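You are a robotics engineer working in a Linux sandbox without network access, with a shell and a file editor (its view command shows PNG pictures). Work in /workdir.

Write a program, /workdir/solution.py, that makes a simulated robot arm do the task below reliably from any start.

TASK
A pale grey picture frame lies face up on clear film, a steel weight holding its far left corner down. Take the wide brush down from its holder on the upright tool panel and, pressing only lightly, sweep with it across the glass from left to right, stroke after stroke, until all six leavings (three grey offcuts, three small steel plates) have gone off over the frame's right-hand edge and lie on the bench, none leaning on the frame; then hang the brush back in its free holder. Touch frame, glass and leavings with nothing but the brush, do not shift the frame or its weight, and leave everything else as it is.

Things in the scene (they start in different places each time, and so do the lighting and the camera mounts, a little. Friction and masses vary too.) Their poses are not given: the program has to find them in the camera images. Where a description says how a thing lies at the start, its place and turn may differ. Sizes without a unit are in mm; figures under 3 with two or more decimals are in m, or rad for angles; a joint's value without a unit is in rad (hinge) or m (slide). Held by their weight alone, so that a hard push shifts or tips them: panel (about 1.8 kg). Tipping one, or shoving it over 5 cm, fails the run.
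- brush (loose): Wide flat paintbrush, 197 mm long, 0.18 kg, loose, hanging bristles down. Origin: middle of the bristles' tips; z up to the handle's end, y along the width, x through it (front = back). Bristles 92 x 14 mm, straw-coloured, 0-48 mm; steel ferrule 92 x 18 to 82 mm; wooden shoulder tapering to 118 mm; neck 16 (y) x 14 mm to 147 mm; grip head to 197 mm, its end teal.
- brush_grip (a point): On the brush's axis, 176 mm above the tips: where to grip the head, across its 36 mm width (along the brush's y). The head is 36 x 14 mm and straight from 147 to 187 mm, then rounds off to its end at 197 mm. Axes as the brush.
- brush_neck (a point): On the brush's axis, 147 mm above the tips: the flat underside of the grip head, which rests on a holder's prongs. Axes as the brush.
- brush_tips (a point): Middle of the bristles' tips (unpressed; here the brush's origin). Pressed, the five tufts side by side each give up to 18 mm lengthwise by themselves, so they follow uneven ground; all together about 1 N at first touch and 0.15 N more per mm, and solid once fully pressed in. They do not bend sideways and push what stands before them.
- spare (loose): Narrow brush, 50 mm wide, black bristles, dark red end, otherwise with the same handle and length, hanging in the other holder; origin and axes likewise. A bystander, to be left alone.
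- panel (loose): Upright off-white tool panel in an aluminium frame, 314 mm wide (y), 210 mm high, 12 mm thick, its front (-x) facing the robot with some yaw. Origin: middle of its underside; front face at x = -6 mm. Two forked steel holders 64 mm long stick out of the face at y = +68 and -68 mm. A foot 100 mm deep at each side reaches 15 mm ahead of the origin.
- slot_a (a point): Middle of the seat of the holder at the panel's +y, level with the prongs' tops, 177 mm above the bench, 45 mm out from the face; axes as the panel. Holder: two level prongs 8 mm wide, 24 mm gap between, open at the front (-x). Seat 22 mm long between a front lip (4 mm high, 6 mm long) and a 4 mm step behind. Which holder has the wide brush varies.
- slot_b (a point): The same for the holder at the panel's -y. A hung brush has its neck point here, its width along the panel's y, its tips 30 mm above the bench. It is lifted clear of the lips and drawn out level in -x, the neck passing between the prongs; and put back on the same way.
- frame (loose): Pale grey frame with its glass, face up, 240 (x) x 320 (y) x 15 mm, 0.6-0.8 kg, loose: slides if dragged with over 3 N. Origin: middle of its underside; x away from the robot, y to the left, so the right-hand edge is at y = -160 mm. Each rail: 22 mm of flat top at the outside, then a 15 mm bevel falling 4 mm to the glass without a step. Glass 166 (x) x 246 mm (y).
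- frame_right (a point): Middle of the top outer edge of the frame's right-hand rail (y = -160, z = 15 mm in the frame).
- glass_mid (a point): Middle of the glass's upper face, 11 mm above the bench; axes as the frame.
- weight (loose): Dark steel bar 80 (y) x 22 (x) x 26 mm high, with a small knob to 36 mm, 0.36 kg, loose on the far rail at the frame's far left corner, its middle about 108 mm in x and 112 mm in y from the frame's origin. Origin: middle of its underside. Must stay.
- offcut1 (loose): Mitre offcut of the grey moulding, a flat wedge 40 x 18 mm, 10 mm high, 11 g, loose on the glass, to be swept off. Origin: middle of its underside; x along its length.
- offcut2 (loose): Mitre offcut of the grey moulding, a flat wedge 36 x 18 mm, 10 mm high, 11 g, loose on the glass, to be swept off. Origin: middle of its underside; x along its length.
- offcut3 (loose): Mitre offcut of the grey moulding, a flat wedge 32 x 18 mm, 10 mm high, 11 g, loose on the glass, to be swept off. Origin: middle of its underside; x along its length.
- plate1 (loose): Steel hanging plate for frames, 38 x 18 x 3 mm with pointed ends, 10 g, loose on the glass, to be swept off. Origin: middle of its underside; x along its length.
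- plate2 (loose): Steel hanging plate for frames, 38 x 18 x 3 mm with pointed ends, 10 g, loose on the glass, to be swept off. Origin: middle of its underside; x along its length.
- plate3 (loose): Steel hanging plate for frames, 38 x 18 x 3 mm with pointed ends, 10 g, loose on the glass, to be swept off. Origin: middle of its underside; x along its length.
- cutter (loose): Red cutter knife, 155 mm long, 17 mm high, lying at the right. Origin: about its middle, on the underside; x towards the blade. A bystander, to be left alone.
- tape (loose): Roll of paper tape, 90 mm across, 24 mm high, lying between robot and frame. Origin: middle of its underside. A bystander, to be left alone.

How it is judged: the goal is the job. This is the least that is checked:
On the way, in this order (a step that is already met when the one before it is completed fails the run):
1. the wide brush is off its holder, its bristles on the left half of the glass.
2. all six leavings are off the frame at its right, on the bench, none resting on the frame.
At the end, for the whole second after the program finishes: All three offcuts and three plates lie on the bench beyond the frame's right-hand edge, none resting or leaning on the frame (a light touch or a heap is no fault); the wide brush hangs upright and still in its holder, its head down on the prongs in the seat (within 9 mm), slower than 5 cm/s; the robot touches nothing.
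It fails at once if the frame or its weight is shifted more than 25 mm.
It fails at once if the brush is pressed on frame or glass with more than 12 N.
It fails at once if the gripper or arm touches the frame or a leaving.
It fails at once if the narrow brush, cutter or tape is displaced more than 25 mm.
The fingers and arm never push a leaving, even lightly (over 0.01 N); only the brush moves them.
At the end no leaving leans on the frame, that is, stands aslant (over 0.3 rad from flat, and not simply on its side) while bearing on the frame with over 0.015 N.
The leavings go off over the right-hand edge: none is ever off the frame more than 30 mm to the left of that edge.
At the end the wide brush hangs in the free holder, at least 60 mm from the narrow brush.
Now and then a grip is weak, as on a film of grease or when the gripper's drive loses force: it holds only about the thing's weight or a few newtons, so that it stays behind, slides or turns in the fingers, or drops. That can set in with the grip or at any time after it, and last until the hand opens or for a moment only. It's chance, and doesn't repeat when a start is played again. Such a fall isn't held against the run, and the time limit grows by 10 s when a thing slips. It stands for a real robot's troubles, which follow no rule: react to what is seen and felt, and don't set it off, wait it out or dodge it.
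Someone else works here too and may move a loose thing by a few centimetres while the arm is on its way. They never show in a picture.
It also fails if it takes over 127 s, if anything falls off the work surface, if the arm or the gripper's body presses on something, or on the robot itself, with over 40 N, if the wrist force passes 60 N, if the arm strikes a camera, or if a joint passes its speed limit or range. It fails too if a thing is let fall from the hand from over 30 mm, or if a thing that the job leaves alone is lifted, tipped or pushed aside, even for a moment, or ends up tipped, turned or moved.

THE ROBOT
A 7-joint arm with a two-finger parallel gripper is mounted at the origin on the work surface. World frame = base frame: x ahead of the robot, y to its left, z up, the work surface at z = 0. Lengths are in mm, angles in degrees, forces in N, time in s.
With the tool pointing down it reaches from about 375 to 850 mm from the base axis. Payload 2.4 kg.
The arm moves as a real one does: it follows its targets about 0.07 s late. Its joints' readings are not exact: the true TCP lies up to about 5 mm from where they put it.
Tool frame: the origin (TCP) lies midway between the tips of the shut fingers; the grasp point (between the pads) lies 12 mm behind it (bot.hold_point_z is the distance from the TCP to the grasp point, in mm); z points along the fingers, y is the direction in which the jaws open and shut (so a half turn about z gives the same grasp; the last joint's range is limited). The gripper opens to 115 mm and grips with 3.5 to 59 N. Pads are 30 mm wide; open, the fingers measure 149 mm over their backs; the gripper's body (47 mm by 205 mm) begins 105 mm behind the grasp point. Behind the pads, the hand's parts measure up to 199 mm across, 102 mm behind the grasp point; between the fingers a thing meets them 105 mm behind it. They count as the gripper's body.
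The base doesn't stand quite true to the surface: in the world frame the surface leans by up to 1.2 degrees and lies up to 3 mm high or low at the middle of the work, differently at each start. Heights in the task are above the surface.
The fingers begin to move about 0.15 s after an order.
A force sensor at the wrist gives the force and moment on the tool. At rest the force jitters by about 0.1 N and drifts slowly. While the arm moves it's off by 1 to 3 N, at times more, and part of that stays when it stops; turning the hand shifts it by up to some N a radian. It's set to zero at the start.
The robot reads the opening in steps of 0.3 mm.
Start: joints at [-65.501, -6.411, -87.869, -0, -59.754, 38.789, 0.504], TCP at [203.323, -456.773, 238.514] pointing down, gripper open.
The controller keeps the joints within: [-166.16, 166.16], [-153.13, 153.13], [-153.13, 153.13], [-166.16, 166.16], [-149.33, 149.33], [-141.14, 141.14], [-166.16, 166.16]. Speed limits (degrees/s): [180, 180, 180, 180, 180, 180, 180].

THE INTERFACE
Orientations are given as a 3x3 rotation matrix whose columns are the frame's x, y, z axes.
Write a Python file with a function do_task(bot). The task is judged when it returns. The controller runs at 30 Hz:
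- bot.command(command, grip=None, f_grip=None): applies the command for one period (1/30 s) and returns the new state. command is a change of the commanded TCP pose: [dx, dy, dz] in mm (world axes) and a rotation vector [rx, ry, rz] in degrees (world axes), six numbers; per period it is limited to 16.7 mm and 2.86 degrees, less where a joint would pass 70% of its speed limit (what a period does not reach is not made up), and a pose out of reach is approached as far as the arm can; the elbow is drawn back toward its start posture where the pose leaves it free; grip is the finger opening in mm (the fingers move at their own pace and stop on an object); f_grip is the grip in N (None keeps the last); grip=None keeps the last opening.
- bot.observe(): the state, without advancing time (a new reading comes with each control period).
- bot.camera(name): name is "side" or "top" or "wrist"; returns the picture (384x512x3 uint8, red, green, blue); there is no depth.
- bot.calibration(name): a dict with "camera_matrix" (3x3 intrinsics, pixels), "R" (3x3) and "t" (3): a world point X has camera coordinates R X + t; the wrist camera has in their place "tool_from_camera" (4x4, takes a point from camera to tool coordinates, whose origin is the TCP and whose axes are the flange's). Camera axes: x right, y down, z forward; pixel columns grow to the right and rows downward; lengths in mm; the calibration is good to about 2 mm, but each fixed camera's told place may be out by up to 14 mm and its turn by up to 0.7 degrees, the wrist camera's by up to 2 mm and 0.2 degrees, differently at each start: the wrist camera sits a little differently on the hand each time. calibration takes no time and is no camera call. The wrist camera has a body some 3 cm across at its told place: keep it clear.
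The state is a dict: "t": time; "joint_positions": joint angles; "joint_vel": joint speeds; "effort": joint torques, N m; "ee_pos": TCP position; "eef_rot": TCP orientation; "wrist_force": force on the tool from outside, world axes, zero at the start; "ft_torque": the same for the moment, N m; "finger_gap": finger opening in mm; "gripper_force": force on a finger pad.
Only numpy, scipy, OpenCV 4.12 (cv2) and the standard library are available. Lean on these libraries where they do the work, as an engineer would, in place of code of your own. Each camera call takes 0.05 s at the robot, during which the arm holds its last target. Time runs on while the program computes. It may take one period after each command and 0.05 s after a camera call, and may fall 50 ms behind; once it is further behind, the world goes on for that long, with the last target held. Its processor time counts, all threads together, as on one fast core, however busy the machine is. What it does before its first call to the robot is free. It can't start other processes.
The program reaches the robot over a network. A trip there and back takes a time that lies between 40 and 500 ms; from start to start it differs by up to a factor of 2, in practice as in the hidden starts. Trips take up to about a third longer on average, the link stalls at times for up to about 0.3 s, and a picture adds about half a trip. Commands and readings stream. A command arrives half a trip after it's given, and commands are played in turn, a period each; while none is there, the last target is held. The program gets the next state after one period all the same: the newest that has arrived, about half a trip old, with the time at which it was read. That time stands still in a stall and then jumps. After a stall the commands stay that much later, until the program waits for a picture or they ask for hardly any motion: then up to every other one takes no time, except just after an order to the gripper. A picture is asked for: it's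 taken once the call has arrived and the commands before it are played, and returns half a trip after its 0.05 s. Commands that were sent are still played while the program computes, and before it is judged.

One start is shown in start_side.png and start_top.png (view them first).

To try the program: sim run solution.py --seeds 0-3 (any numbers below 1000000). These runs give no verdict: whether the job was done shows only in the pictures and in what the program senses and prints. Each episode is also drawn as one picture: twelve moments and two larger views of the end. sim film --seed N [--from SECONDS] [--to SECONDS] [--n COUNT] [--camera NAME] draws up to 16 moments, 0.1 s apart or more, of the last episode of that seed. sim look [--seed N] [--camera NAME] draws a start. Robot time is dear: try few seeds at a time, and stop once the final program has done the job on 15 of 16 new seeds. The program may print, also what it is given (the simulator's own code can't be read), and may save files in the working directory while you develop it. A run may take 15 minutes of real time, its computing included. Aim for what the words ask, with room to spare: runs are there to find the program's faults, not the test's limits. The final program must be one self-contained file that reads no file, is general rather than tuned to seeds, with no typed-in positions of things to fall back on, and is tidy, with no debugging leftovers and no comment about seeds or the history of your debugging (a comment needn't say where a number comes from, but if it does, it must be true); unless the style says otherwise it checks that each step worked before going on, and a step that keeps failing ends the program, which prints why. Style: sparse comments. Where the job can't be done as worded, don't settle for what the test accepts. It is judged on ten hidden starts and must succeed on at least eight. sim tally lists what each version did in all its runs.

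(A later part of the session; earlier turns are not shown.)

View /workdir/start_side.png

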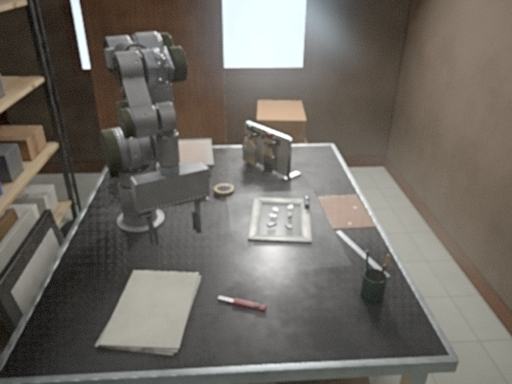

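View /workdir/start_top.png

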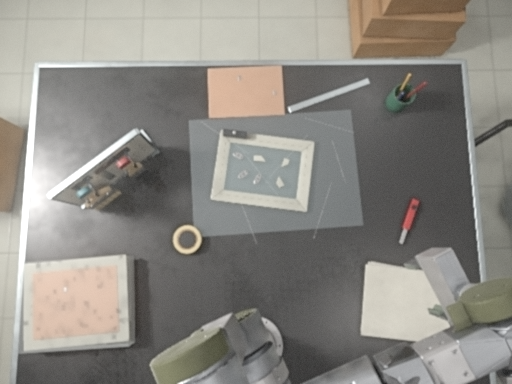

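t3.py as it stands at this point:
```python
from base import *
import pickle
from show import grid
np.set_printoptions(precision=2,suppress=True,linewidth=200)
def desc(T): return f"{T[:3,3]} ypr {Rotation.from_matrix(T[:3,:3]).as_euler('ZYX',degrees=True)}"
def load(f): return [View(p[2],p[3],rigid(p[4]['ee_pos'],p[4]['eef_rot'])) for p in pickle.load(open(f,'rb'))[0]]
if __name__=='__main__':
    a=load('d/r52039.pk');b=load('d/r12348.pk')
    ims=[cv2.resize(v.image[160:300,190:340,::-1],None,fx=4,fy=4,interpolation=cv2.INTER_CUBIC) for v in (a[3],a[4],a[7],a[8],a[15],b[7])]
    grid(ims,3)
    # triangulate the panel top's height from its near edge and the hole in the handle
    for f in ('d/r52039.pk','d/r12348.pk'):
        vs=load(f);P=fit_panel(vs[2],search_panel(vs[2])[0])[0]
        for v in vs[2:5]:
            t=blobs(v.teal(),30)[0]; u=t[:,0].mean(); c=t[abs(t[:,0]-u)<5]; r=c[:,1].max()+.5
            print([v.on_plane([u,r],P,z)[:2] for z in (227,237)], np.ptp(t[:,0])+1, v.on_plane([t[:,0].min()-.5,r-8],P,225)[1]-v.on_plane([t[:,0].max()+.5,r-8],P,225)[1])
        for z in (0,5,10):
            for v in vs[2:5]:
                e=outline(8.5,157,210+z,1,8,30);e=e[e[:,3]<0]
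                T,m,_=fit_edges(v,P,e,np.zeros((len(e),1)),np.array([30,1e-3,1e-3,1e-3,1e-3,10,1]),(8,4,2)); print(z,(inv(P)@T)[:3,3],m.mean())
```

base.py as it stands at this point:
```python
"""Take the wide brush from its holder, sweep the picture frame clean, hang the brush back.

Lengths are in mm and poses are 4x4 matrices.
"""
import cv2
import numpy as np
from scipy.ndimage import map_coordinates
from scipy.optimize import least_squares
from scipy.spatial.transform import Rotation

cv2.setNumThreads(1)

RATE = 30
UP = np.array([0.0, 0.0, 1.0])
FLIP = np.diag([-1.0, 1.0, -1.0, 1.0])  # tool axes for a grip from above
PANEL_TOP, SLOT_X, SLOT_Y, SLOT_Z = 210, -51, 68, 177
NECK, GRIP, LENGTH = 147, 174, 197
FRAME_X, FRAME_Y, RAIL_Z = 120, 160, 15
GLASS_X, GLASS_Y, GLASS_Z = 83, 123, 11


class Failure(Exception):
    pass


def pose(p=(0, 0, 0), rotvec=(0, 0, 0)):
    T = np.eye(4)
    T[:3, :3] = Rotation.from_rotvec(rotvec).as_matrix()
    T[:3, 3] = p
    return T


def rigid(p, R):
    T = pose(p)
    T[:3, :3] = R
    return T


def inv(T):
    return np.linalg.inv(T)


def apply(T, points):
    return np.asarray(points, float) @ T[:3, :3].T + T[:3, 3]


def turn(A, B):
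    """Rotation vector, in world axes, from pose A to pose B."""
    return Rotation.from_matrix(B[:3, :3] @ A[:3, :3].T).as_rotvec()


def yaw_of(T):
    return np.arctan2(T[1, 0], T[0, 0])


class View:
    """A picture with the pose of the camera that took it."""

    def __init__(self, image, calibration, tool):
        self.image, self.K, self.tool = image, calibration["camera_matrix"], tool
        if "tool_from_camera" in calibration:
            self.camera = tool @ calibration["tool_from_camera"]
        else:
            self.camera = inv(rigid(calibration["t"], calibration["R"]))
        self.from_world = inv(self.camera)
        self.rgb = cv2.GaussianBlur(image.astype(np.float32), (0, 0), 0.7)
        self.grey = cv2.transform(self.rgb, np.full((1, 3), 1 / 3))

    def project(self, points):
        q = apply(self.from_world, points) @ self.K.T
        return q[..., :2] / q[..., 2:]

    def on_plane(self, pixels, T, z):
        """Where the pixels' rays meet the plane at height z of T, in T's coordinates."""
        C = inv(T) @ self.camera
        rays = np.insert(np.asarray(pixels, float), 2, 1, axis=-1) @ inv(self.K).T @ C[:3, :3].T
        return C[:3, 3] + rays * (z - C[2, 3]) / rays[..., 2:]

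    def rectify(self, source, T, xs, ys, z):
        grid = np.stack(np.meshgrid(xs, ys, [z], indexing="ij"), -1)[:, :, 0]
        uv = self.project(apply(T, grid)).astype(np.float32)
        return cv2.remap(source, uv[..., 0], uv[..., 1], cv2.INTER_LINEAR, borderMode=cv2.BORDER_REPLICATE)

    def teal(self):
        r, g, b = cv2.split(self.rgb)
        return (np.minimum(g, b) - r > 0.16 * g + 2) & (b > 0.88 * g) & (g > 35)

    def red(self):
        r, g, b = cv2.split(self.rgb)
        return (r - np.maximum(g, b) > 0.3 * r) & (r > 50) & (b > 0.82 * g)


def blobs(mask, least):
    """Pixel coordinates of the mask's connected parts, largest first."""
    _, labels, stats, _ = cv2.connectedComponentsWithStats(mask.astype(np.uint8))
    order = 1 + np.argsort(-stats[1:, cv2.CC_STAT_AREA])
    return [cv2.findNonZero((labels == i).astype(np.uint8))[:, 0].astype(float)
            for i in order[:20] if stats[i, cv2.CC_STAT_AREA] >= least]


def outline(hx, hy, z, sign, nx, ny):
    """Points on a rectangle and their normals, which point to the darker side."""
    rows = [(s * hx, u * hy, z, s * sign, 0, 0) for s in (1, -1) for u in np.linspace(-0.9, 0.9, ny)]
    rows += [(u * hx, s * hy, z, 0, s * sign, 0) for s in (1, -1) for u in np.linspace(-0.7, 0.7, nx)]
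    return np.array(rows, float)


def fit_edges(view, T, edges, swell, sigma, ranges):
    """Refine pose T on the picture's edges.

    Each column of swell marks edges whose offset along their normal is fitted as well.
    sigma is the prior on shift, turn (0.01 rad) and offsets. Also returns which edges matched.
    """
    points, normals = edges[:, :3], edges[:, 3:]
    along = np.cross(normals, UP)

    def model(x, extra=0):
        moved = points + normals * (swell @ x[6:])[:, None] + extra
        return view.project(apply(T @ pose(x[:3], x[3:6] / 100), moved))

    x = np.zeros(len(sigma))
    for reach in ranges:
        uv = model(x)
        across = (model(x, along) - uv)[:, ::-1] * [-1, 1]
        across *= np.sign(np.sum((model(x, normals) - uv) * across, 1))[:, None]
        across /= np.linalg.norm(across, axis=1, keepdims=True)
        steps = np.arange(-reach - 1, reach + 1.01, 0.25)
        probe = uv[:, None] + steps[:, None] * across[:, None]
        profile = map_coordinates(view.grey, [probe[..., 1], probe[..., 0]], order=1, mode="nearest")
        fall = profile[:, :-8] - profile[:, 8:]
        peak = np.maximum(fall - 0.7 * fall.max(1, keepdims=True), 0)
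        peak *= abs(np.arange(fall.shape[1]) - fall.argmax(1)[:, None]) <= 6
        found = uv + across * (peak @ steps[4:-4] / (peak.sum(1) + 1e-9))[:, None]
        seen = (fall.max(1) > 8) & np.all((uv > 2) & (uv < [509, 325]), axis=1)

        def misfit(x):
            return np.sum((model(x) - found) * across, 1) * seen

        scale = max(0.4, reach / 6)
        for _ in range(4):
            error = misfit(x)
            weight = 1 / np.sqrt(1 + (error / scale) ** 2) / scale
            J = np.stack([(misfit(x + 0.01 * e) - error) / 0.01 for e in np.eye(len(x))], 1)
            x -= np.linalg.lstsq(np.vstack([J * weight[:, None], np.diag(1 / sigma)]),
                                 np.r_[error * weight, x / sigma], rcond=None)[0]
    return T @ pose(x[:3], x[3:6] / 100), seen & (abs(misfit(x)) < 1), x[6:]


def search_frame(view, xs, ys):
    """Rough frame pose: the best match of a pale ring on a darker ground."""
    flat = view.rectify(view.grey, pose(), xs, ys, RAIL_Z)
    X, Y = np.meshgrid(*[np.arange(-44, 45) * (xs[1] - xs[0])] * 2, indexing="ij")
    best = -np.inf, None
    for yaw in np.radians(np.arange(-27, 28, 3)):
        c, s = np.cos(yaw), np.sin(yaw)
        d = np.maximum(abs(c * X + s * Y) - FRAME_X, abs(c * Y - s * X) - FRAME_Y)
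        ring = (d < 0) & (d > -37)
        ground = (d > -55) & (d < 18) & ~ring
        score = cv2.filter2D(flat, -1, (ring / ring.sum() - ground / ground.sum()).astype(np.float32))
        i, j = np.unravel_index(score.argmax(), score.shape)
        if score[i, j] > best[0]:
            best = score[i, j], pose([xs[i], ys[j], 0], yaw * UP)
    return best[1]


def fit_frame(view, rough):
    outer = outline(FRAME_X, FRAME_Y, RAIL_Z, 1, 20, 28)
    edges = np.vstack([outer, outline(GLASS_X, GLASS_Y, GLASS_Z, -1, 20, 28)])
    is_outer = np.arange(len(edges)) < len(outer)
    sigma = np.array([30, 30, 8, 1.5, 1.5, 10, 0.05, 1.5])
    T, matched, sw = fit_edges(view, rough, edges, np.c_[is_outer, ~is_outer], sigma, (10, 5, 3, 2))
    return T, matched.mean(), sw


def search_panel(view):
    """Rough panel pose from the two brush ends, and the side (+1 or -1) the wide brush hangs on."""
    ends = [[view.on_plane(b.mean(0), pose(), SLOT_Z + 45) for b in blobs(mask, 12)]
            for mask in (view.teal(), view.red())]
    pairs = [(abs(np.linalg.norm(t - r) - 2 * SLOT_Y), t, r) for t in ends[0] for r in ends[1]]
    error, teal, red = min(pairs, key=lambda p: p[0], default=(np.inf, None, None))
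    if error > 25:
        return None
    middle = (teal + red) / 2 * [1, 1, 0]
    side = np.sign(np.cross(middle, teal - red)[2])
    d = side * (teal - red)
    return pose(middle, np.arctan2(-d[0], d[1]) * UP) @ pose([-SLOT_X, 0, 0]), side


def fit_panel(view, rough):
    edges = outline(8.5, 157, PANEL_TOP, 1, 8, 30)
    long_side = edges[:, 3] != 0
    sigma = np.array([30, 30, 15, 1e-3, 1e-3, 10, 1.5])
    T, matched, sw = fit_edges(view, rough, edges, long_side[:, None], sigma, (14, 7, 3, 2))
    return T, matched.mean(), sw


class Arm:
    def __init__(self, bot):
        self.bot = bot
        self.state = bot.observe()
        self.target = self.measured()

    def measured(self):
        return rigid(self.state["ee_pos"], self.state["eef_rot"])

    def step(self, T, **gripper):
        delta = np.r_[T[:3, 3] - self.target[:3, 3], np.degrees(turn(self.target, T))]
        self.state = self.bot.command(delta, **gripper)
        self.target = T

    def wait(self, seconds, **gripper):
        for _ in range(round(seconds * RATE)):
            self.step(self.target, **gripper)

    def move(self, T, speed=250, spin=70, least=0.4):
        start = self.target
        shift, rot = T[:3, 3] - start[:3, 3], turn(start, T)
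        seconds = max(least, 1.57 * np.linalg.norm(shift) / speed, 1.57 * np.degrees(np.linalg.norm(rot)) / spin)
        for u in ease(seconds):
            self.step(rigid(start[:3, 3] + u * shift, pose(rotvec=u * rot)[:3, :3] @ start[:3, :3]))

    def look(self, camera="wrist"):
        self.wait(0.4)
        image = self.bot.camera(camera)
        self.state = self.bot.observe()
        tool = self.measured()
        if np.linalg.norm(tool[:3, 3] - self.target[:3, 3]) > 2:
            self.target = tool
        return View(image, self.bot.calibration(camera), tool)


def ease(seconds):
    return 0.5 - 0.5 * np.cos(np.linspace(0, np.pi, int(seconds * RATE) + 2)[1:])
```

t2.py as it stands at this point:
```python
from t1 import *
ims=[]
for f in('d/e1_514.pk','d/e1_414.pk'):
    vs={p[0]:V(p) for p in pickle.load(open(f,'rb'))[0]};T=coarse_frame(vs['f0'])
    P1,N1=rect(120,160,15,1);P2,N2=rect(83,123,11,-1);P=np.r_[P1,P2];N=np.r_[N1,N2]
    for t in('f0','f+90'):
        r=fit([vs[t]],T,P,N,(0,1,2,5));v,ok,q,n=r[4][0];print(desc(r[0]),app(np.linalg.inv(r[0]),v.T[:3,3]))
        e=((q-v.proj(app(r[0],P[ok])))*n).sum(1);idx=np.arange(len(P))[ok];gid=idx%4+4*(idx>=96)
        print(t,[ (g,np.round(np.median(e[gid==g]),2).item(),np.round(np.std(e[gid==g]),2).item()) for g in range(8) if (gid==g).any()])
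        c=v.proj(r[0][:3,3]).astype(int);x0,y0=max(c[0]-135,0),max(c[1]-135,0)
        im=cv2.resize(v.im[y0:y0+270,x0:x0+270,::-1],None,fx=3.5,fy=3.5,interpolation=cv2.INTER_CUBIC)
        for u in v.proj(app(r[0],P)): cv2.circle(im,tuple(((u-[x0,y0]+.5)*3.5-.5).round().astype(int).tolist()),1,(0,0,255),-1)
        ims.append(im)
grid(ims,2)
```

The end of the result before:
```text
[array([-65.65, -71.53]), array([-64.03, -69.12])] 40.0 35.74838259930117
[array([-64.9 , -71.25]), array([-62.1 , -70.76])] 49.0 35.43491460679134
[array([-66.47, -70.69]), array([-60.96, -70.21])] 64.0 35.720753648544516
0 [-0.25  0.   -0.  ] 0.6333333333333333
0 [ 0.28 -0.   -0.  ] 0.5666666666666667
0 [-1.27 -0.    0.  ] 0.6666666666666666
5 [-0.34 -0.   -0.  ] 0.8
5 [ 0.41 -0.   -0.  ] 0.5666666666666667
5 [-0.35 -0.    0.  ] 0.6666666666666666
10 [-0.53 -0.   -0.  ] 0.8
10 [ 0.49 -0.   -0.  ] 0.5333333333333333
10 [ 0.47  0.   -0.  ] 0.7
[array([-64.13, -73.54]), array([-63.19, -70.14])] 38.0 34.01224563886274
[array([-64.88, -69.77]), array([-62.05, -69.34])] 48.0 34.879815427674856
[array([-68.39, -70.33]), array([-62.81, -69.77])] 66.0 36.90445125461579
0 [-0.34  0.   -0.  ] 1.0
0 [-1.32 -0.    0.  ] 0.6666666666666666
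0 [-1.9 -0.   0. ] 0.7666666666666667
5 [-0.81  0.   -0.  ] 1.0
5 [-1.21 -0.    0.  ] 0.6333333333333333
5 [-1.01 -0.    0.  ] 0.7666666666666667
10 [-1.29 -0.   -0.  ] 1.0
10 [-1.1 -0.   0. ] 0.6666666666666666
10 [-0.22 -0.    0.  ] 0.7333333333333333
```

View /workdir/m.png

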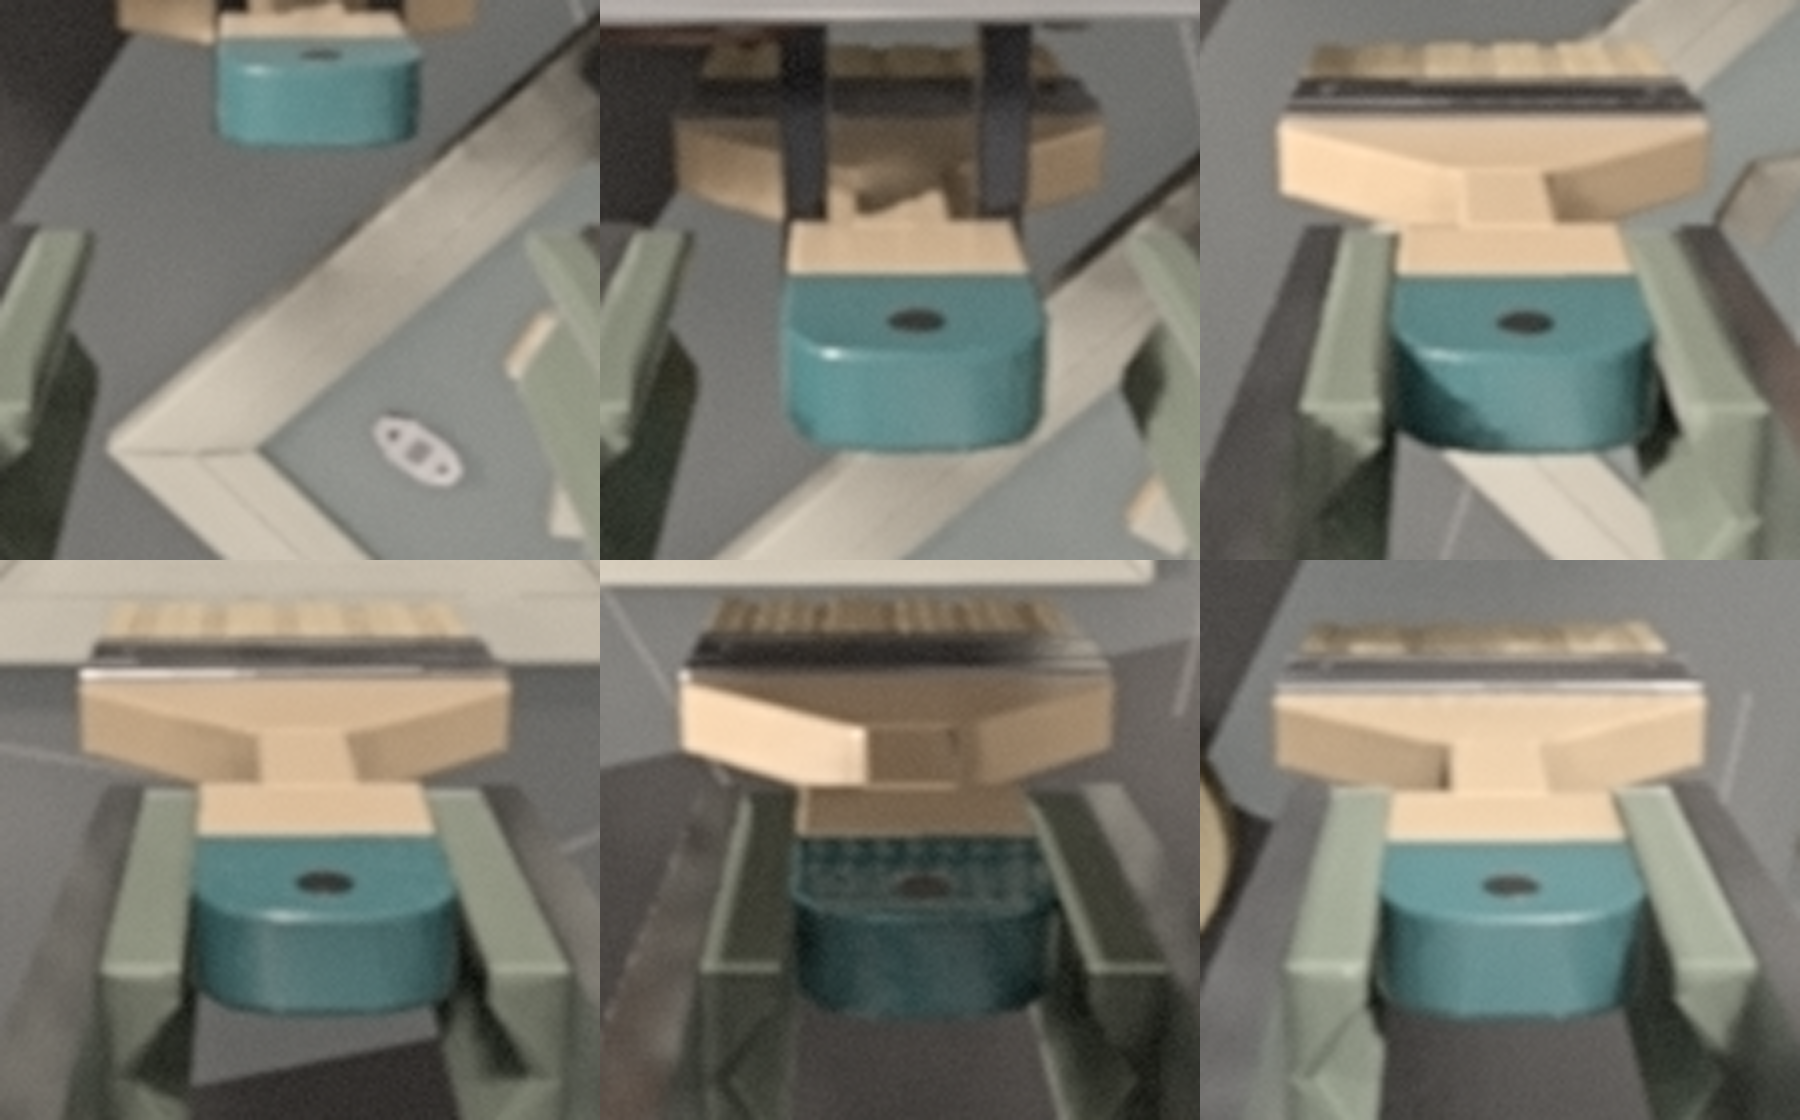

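```bash
cd /workdir; cat > brush.py <<'E'


def prism(*levels):
    return np.array([(sx * hx, sy * hy, z) for hx, hy, z in levels for sx in (1, -1) for sy in (1, -1)], float)


PLAIN, WOOD, TEAL = range(3)
BRUSH = [(WOOD, prism((7, 46, 0), (7, 46, 48))),
         (PLAIN, prism((9, 46, 48), (9, 46, 82))),
         (WOOD, prism((7, 46, 82), (7, 46, 86), (7, 8, 118))),
         (WOOD, prism((7, 8, 118), (7, 8, NECK))),
         (WOOD, prism((7, 18, NECK), (7, 18, 169))),
         (TEAL, prism((7, 18, 169), (7, 18, 187), (7, 15, 194), (7, 8, LENGTH)))]
BRUSH_POINTS = np.vstack([points for _, points in BRUSH])


class BrushMatch:
    """Scores brush poses by drawing the brush over the picture's wood and teal regions."""

    def __init__(self, view, centre, radius, zoom):
        self.view, self.zoom = view, zoom
        self.corner = np.clip(np.asarray(centre) - radius, 0, [500, 370]).astype(int)
        u, v = self.corner
        crop = cv2.resize(view.rgb[v:v + 2 * radius, u:u + 2 * radius], None, fx=zoom, fy=zoom)
        r, g, b = cv2.split(crop)
        level = (r + g + b) / 3 + 5
        self.evidence = {WOOD: np.clip((np.minimum(r - b, 3 * (r - g)) / level - 0.19) / 0.08, -1, 1),
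                         TEAL: np.clip(((np.minimum(g, b) - r) / level - 0.12) / 0.08, -1, 1)}

    def draw(self, T):
        uv = (self.view.project(apply(T, BRUSH_POINTS)) - self.corner + 0.5) * self.zoom - 0.5
        parts = np.split(np.rint(uv * 16).astype(np.int32), np.cumsum([len(p) for _, p in BRUSH])[:-1])
        eye = apply(inv(T), self.view.camera[:3, 3])[2]
        canvas = np.zeros(self.evidence[WOOD].shape, np.uint8)
        for i in np.argsort([-abs(p[:, 2].mean() - eye) for _, p in BRUSH]):
            cv2.fillConvexPoly(canvas, cv2.convexHull(parts[i]), BRUSH[i][0], shift=4)
        return canvas

    def agreement(self, T):
        """Mean evidence (-1 to 1) and area in pixels of the drawn wood and teal."""
        canvas = self.draw(T)
        masks = {kind: cv2.compare(canvas, kind, cv2.CMP_EQ) for kind in (WOOD, TEAL)}
        return np.array([(cv2.mean(self.evidence[k], m)[0], cv2.countNonZero(m) / self.zoom ** 2)
                         for k, m in masks.items()])

    def score(self, T):
        return self.agreement(T).prod(1).sum()

    def fit(self, make, starts, steps, rounds=120):
        start = np.array(max(starts, key=lambda x: self.score(make(x))), float)
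        simplex = np.vstack([start, start + np.diag(steps)])
        return minimize(lambda x: -self.score(make(x)), start, method="Nelder-Mead",
                        options=dict(initial_simplex=simplex, maxfev=rounds, xatol=0.05, fatol=0.5)).x
E
sed -i 's/import least_squares/import minimize/' base.py
cat > t4.py <<'E'
from t3 import *
import time
exec(open('brush.py').read())
def ov(M,T):
    c=M.draw(T);u,v=M.corner;h,w=c.shape;im=cv2.resize(M.view.image[v:v+h//M.zoom,u:u+w//M.zoom,::-1],(w,h),interpolation=cv2.INTER_CUBIC)
    im[cv2.morphologyEx(c,cv2.MORPH_GRADIENT,np.ones((2,2)))>0]=(0,0,255);return cv2.resize(im,(480,480))
ims=[]
for f in ('d/r52039.pk','d/r12348.pk'):
    vs=load(f)
    for i,v in enumerate(vs):
        if i<7 or i>17: continue
        t0=time.process_time()
        M=BrushMatch(v,(262,225),75,3)
        mk=lambda x:v.tool@FLIP@pose([x[0],x[1],11.5],[0,np.radians(x[3]),0])@pose([0,0,-x[2]])
        x=M.fit(mk,[(0,0,170,0)],(2,2,4,2),200); x=M.fit(mk,[x],(1,1,2,1),200)
        print(i,x,M.agreement(mk(x)).ravel(),round(time.process_time()-t0,2))
        if i in(7,8,15,16): ims.append(ov(M,mk(x)))
    P=fit_panel(vs[2],search_panel(vs[2])[0])[0]
    for v in vs[2:5]:
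        M=BrushMatch(v,blobs(v.teal(),30)[0].mean(0),60,3);mk=lambda x:P@pose(x)
        x=M.fit(mk,[(-56,-70,35)],(2,2,4),200);x=M.fit(mk,[x],(2,2,4),200);print('hung',x,M.agreement(mk(x)).ravel(),(inv(P)@v.tool)[:3,3]);ims.append(ov(M,mk(x)))
grid(ims,4)
L=pickle.load(open('d/r52039.pk','rb'))[1]
for p,s in L:
    if 41<s['t']<48.5 and int(s['t']*30)%4==0:print(round(s['t'],2),s['ee_pos'],s['wrist_force'],s['ft_torque'])
E
python3 t4.py
```

View /workdir/m.png

```text
7 [  1.11  -0.56 168.3   -0.66] [   0.92 3835.22    0.8  2741.56] 0.14
8 [  1.63  -0.9  166.11  -0.92] [   0.9  3960.44    0.86 2820.22] 0.12
9 [  1.86  -0.83 165.77  -0.83] [   0.9  3972.56    0.85 2819.67] 0.14
10 [  2.28  -0.85 164.12  -0.83] [   0.87 4007.11    0.85 2888.33] 0.13
11 [  2.38  -0.94 164.88  -0.85] [   0.94 3992.78    0.83 2858.33] 0.13
12 [  2.09  -0.71 164.75  -1.49] [   0.87 4103.78    0.84 2893.  ] 0.15
13 [  0.57  -1.02 167.85  -2.05] [   0.9  4079.44    0.89 2803.11] 0.13
14 [  1.43  -0.89 165.81  -1.54] [   0.86 4080.      0.89 2854.33] 0.16
15 [ -0.17  -0.82 169.96  -1.65] [   0.95 3960.22    0.36 2725.67] 0.11
16 [  0.69  -0.55 168.77  -1.54] [   0.91 3983.11    0.83 2744.78] 0.14
17 [  0.59  -0.8  168.85  -1.43] [   0.93 3955.89    0.82 2744.89] 0.14
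hung [-55.78 -71.1   38.82] [  0.59 865.56   0.56 845.  ] [-98.5  -14.28 314.01]
hung [-55.01 -70.8   39.7 ] [   0.63 1656.44    0.64 1379.22] [-81.85 -68.71 253.79]
hung [-55.42 -70.53  37.06] [   0.67 3102.22    0.79 2765.44] [-57.36 -71.59 192.35]
7 [ -0.15   0.75 167.07   0.57] [   0.79 3692.78    0.86 2738.44] 0.13
8 [ -1.18   0.67 170.31   0.44] [   0.72 3629.      0.6  2642.33] 0.13
hung [-60.48 -86.19   2.19] [  0.29 581.33   0.74 649.  ] [-115.66   15.29  319.75]
hung [-57.82 -69.53  35.03] [   0.2  1650.78    0.67 1312.78] [-80.87 -68.81 254.63]
hung [-57.9  -70.15  37.6 ] [   0.49 3134.11    0.89 2791.33] [-58.03 -69.85 192.37]
41.08 [600.74  76.06 169.79] [-3.03  3.08 -1.  ] [ 0.03  0.07 -0.03]
41.23 [600.75  76.08 167.97] [-3.26  3.04 -0.32] [ 0.03  0.07 -0.02]
41.34 [600.75  76.09 166.55] [-3.11  3.1  -0.31] [ 0.06  0.08 -0.03]
41.48 [600.75  76.1  165.02] [-2.89  3.12 -0.57] [ 0.07  0.01 -0.03]
41.6 [600.79  76.03 165.26] [-3.28  3.26 -0.05] [ 0.1   0.1  -0.02]
41.74 [600.83  75.98 165.15] [-3.14  3.33 -0.36] [ 0.11  0.03 -0.04]
41.88 [600.82  75.96 165.09] [-3.17  3.07 -0.46] [ 0.12  0.01 -0.03]
42.02 [600.85  75.96 165.2 ] [-3.25  3.3  -0.18] [ 0.12  0.05 -0.04]
42.28 [600.85  73.57 165.19] [-2.7   3.44 -0.01] [ 0.16 -0.08 -0.03]
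42.41 [600.5   69.04 166.86] [-2.6   3.12 -0.14] [ 0.11 -0.05 -0.04]
42.42 [600.38  68.37 166.99] [-2.6   3.53 -0.38] [ 0.13 -0.06 -0.03]
42.54 [598.46  63.31 166.44] [-2.98  3.11 -0.01] [ 0.11 -0.05 -0.03]
42.54 [598.46  63.31 166.44] [-2.98  3.11 -0.01] [ 0.11 -0.05 -0.03]
42.83 [595.8   49.38 162.17] [-2.73  3.1  -0.54] [-0.01 -0.03 -0.03]
42.94 [594.66  42.88 162.03] [-2.45  2.94 -0.61] [ 0.1  -0.03 -0.02]
43.08 [593.56  34.51 162.28] [-2.98  3.39 -0.56] [ 0.12 -0.04 -0.04]
43.23 [591.56  24.18 161.98] [-2.65  3.76 -0.5 ] [ 0.15 -0.03 -0.03]
43.35 [589.91  14.84 161.83] [-2.73  3.47 -0.57] [ 0.15 -0.04 -0.02]
43.47 [588.24   5.61 161.68] [-2.58  3.66 -0.19] [ 0.14 -0.06 -0.02]
43.62 [586.02  -6.89 161.47] [-3.    3.34 -0.39] [ 0.14 -0.04 -0.03]
43.76 [583.8  -19.26 161.29] [-2.95  3.51 -0.23] [ 0.15 -0.05 -0.02]
44.01 [579.7  -42.15 160.94] [-2.84  2.75 -0.28] [ 0.14 -0.03 -0.03]
44.14 [578.26 -50.09 160.81] [-3.04  1.86 -0.58] [-0.23  0.03 -0.04]
44.14 [578.26 -50.09 160.81] [-3.04  1.86 -0.58] [-0.23  0.03 -0.04]
44.15 [578.27 -49.88 160.78] [-3.14  1.75 -0.63] [-0.25  0.01 -0.03]
44.42 [574.8  -68.67 160.42] [-3.31  4.28 -0.31] [ 0.22 -0.04 -0.02]
44.67 [570.49 -93.32 160.09] [-3.    3.39 -0.83] [ 0.15 -0.04 -0.03]
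44.83 [ 567.79 -108.33  160.04] [-2.84  3.36 -0.41] [ 0.14 -0.05 -0.02]
44.83 [ 567.79 -108.33  160.04] [-2.84  3.36 -0.41] [ 0.14 -0.05 -0.02]
44.83 [ 567.79 -108.33  160.04] [-2.84  3.36 -0.41] [ 0.14 -0.05 -0.02]
45.07 [ 563.12 -130.47  160.05] [-3.01  3.57 -0.73] [ 0.15 -0.05 -0.05]
45.22 [ 559.92 -143.48  159.12] [-3.78  3.26 -0.27] [ 0.16 -0.05 -0.03]
45.34 [ 558.26 -154.16  158.43] [-3.55  3.63 -0.15] [ 0.18 -0.   -0.02]
45.48 [ 557.31 -165.28  158.71] [-3.32  3.55 -0.86] [ 0.17 -0.05 -0.03]
45.49 [ 557.1  -166.62  158.7 ] [-3.27  3.38 -0.87] [ 0.17 -0.04 -0.03]
45.49 [ 557.1  -166.62  158.7 ] [-3.27  3.38 -0.87] [ 0.17 -0.04 -0.03]
45.6 [ 555.73 -174.92  158.61] [-3.18  3.21 -0.89] [ 0.17 -0.04 -0.04]
45.74 [ 553.6  -185.05  160.13] [-3.18  3.12 -1.42] [ 0.15 -0.02 -0.04]
45.89 [ 552.69 -195.07  163.01] [-3.16  3.38 -0.56] [ 0.28 -0.06 -0.04]
46.02 [ 551.01 -202.71  162.4 ] [-2.92  4.54 -0.4 ] [ 0.44 -0.12 -0.04]
46.14 [ 549.74 -209.31  162.17] [-3.15  2.75 -0.45] [ 0.07 -0.01 -0.03]
46.29 [ 548.61 -216.21  162.19] [-3.05  2.95 -0.74] [ 0.09 -0.03 -0.03]
46.42 [ 547.64 -221.17  162.13] [-3.36  3.13 -0.41] [ 0.15 -0.02 -0.03]
46.56 [ 546.89 -225.65  162.09] [-3.1   3.03 -1.07] [ 0.1  -0.05 -0.03]
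46.69 [ 546.33 -228.77  162.05] [-2.96  3.25 -0.66] [ 0.11 -0.03 -0.03]
46.82 [ 545.97 -230.75  162.02] [-3.23  3.21 -0.64] [ 0.11 -0.05 -0.04]
46.96 [ 545.77 -231.91  162.03] [-2.91  3.15 -0.5 ] [ 0.1  -0.03 -0.03]
47.08 [ 545.82 -232.08  161.78] [-3.16  3.33 -0.3 ] [ 0.12  0.06 -0.02]
47.23 [ 547.12 -233.13  159.02] [-3.1   3.16  0.36] [ 0.08  0.07 -0.01]
47.36 [ 546.88 -233.21  152.42] [-2.38  2.75  0.12] [ 0.07 -0.28 -0.04]
47.47 [ 545.65 -234.18  150.97] [-3.25  1.23 -0.68] [-0.65  0.1  -0.  ]
47.61 [ 544.59 -236.77  150.05] [-2.52  4.19  0.54] [ 0.24 -0.21 -0.03]
47.75 [ 541.6  -243.23  147.53] [-3.53  3.34  0.07] [ 0.23 -0.03 -0.03]
47.88 [ 541.97 -249.65  148.65] [-3.05  3.13  0.49] [ 0.12 -0.02 -0.02]
48.02 [ 541.97 -251.18  149.81] [-2.61  2.8  -0.82] [ 0.02 -0.14 -0.03]
48.14 [ 540.7  -250.7   159.61] [-2.35  1.82 -4.33] [-0.07 -0.07 -0.03]
48.28 [ 542.94 -250.6   192.87] [-3.06  2.3  -0.73] [-0.03 -0.05 -0.03]
```

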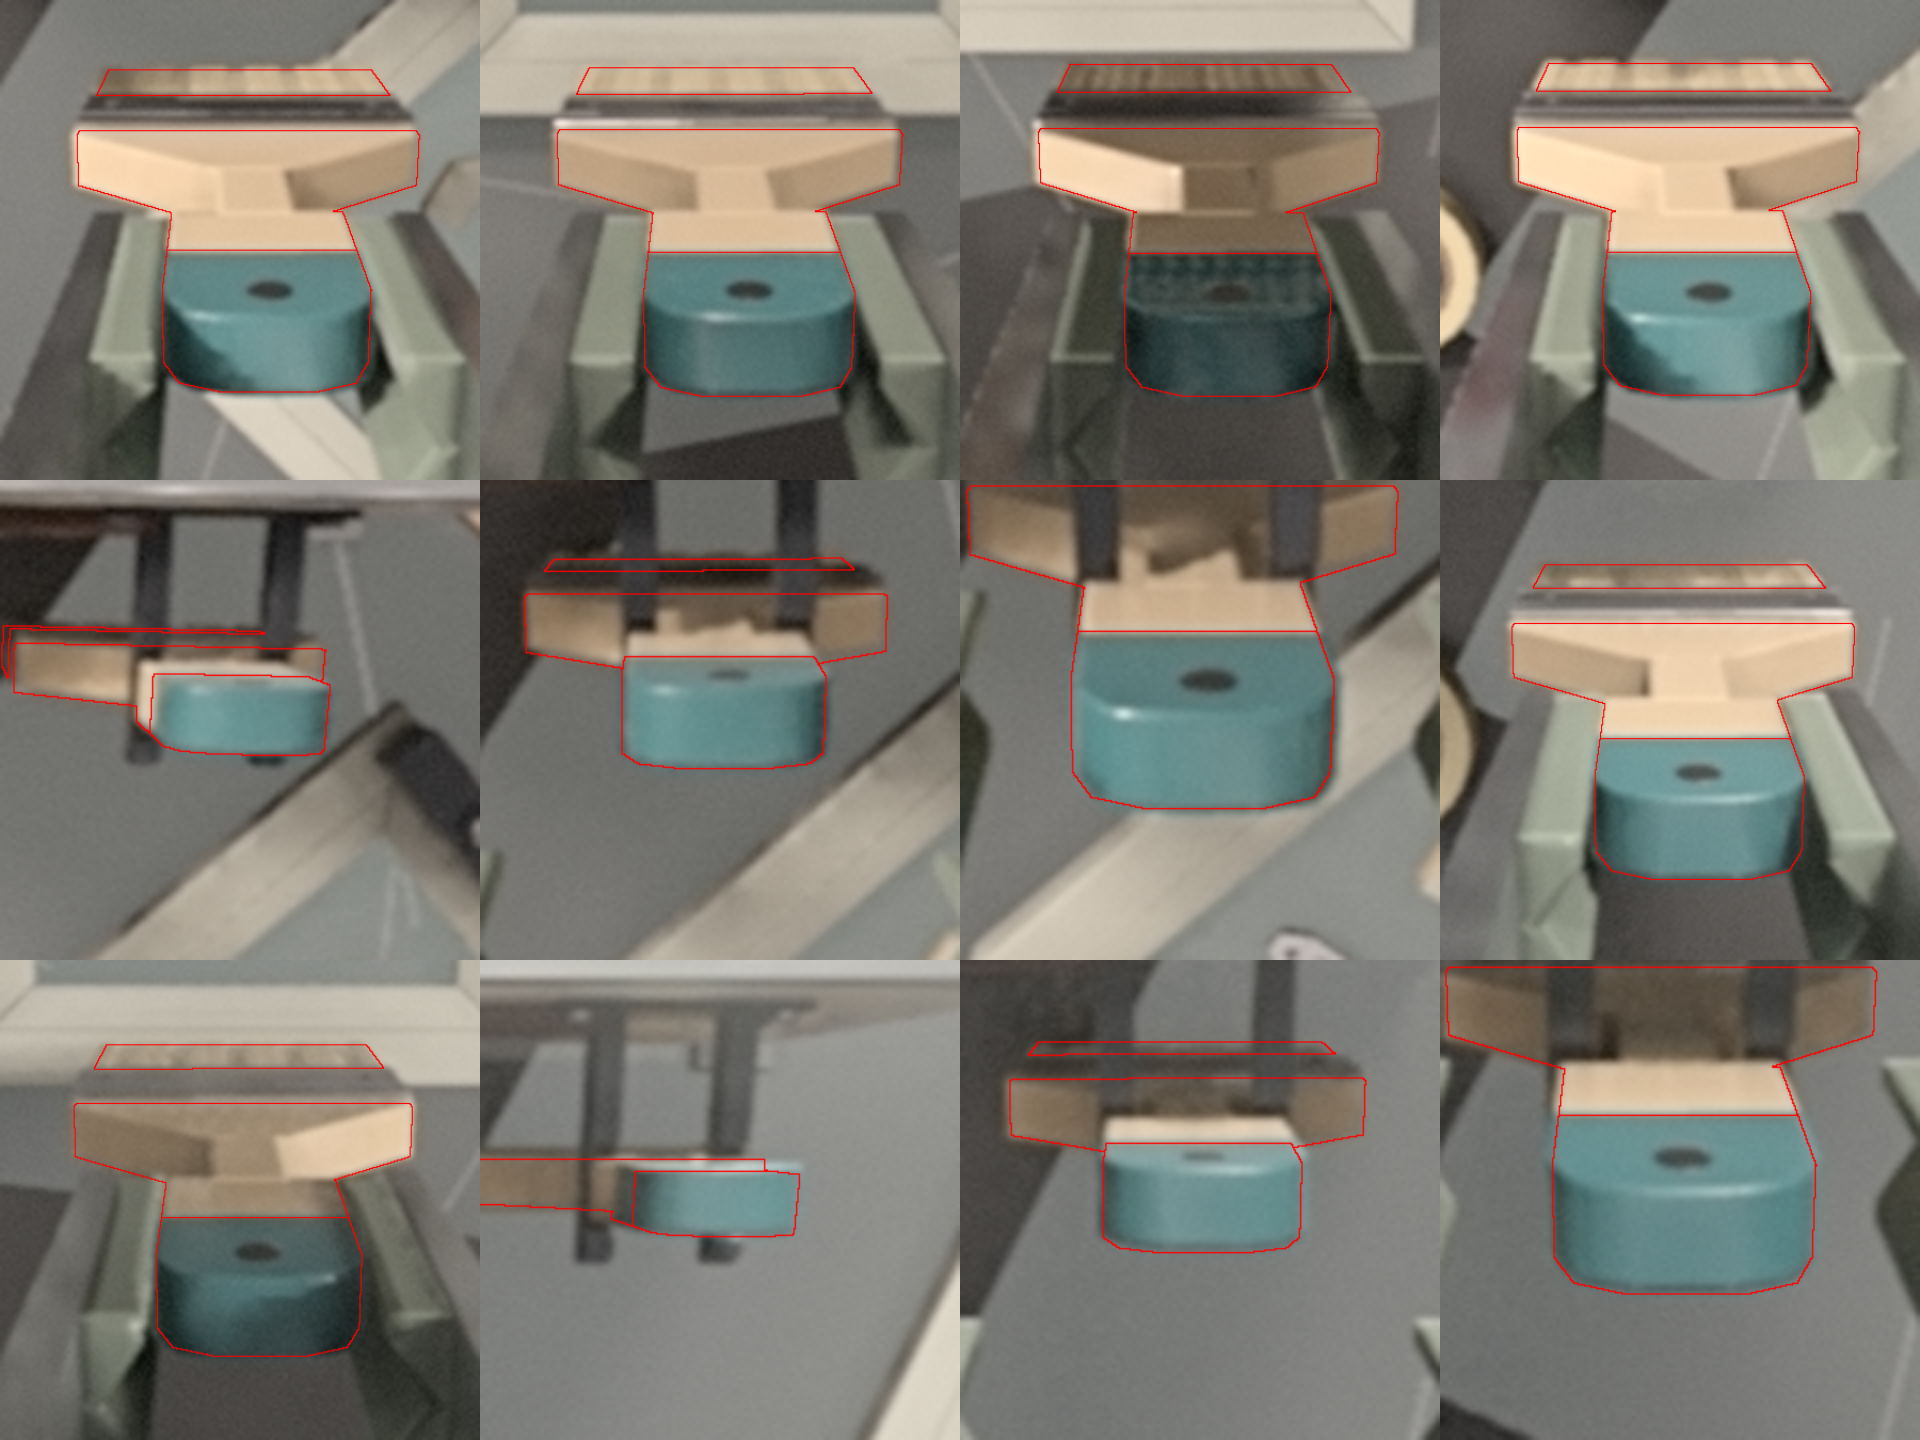

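```bash
cd /workdir; cat > leav.py <<'E'


def find_leavings(view, frame):
    """Points (x, y in the frame) of each thing still seen on the glass or the rails."""
    xs, ys = np.arange(-FRAME_X, FRAME_X + 1.0), np.arange(-FRAME_Y, FRAME_Y + 1.0)
    X, Y = np.meshgrid(xs, ys, indexing="ij")
    depth = np.minimum(FRAME_X - abs(X), FRAME_Y - abs(Y))
    r, g, b = cv2.split(np.log(cv2.GaussianBlur(view.rectify(view.rgb, frame, xs, ys, 13), (0, 0), 1) + 5))
    glass, rail = depth > 41, (depth > 4) & (depth < 33) & ~((X > 70) & (Y > 45))

    # Leavings are redder than the glass, and plates are bluer than the rails.
    warm = np.where(glass, r - g, np.median((r - g)[glass])).astype(np.float32)
    blue = np.where(rail, b - g, np.median((b - g)[rail])).astype(np.float32)
    wide = np.ones((45, 45), np.uint8)
    a=warm - np.median(warm[glass]); c=blue - np.median(blue[rail])
    hp=np.minimum(cv2.morphologyEx(g,cv2.MORPH_BLACKHAT,np.ones((9,9),np.uint8)),1)*rail
    return a,c,hp
E
cat > t5.py <<'E'
from t3 import *
exec(open('leav.py').read())
ims=[]
for f,ii in (('d/r52039.pk',(1,10,15)),('d/r12348.pk',(1,)),('d/e1_414.pk',(2,))):
    vs=load(f);v=vs[ii[0]];F=fit_frame(v,search_frame(v,np.arange(300,900,5.),np.arange(-400,350,5.)))[0]
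    for i in ii:
        v=vs[i];T=fit_frame(v,F)[0];a,c,hp=find_leavings(v,T)
        ims+=[v.rectify(v.image,T,np.arange(-120,121.),np.arange(-160,161.),13)[...,::-1]]+[cv2.cvtColor(np.clip(x,0,255).astype('u1'),cv2.COLOR_GRAY2BGR) for x in(60+a*1500,60+c*1500,hp*1000)]
grid(ims,4)
E
python3 t5.py
```

View /workdir/m.png

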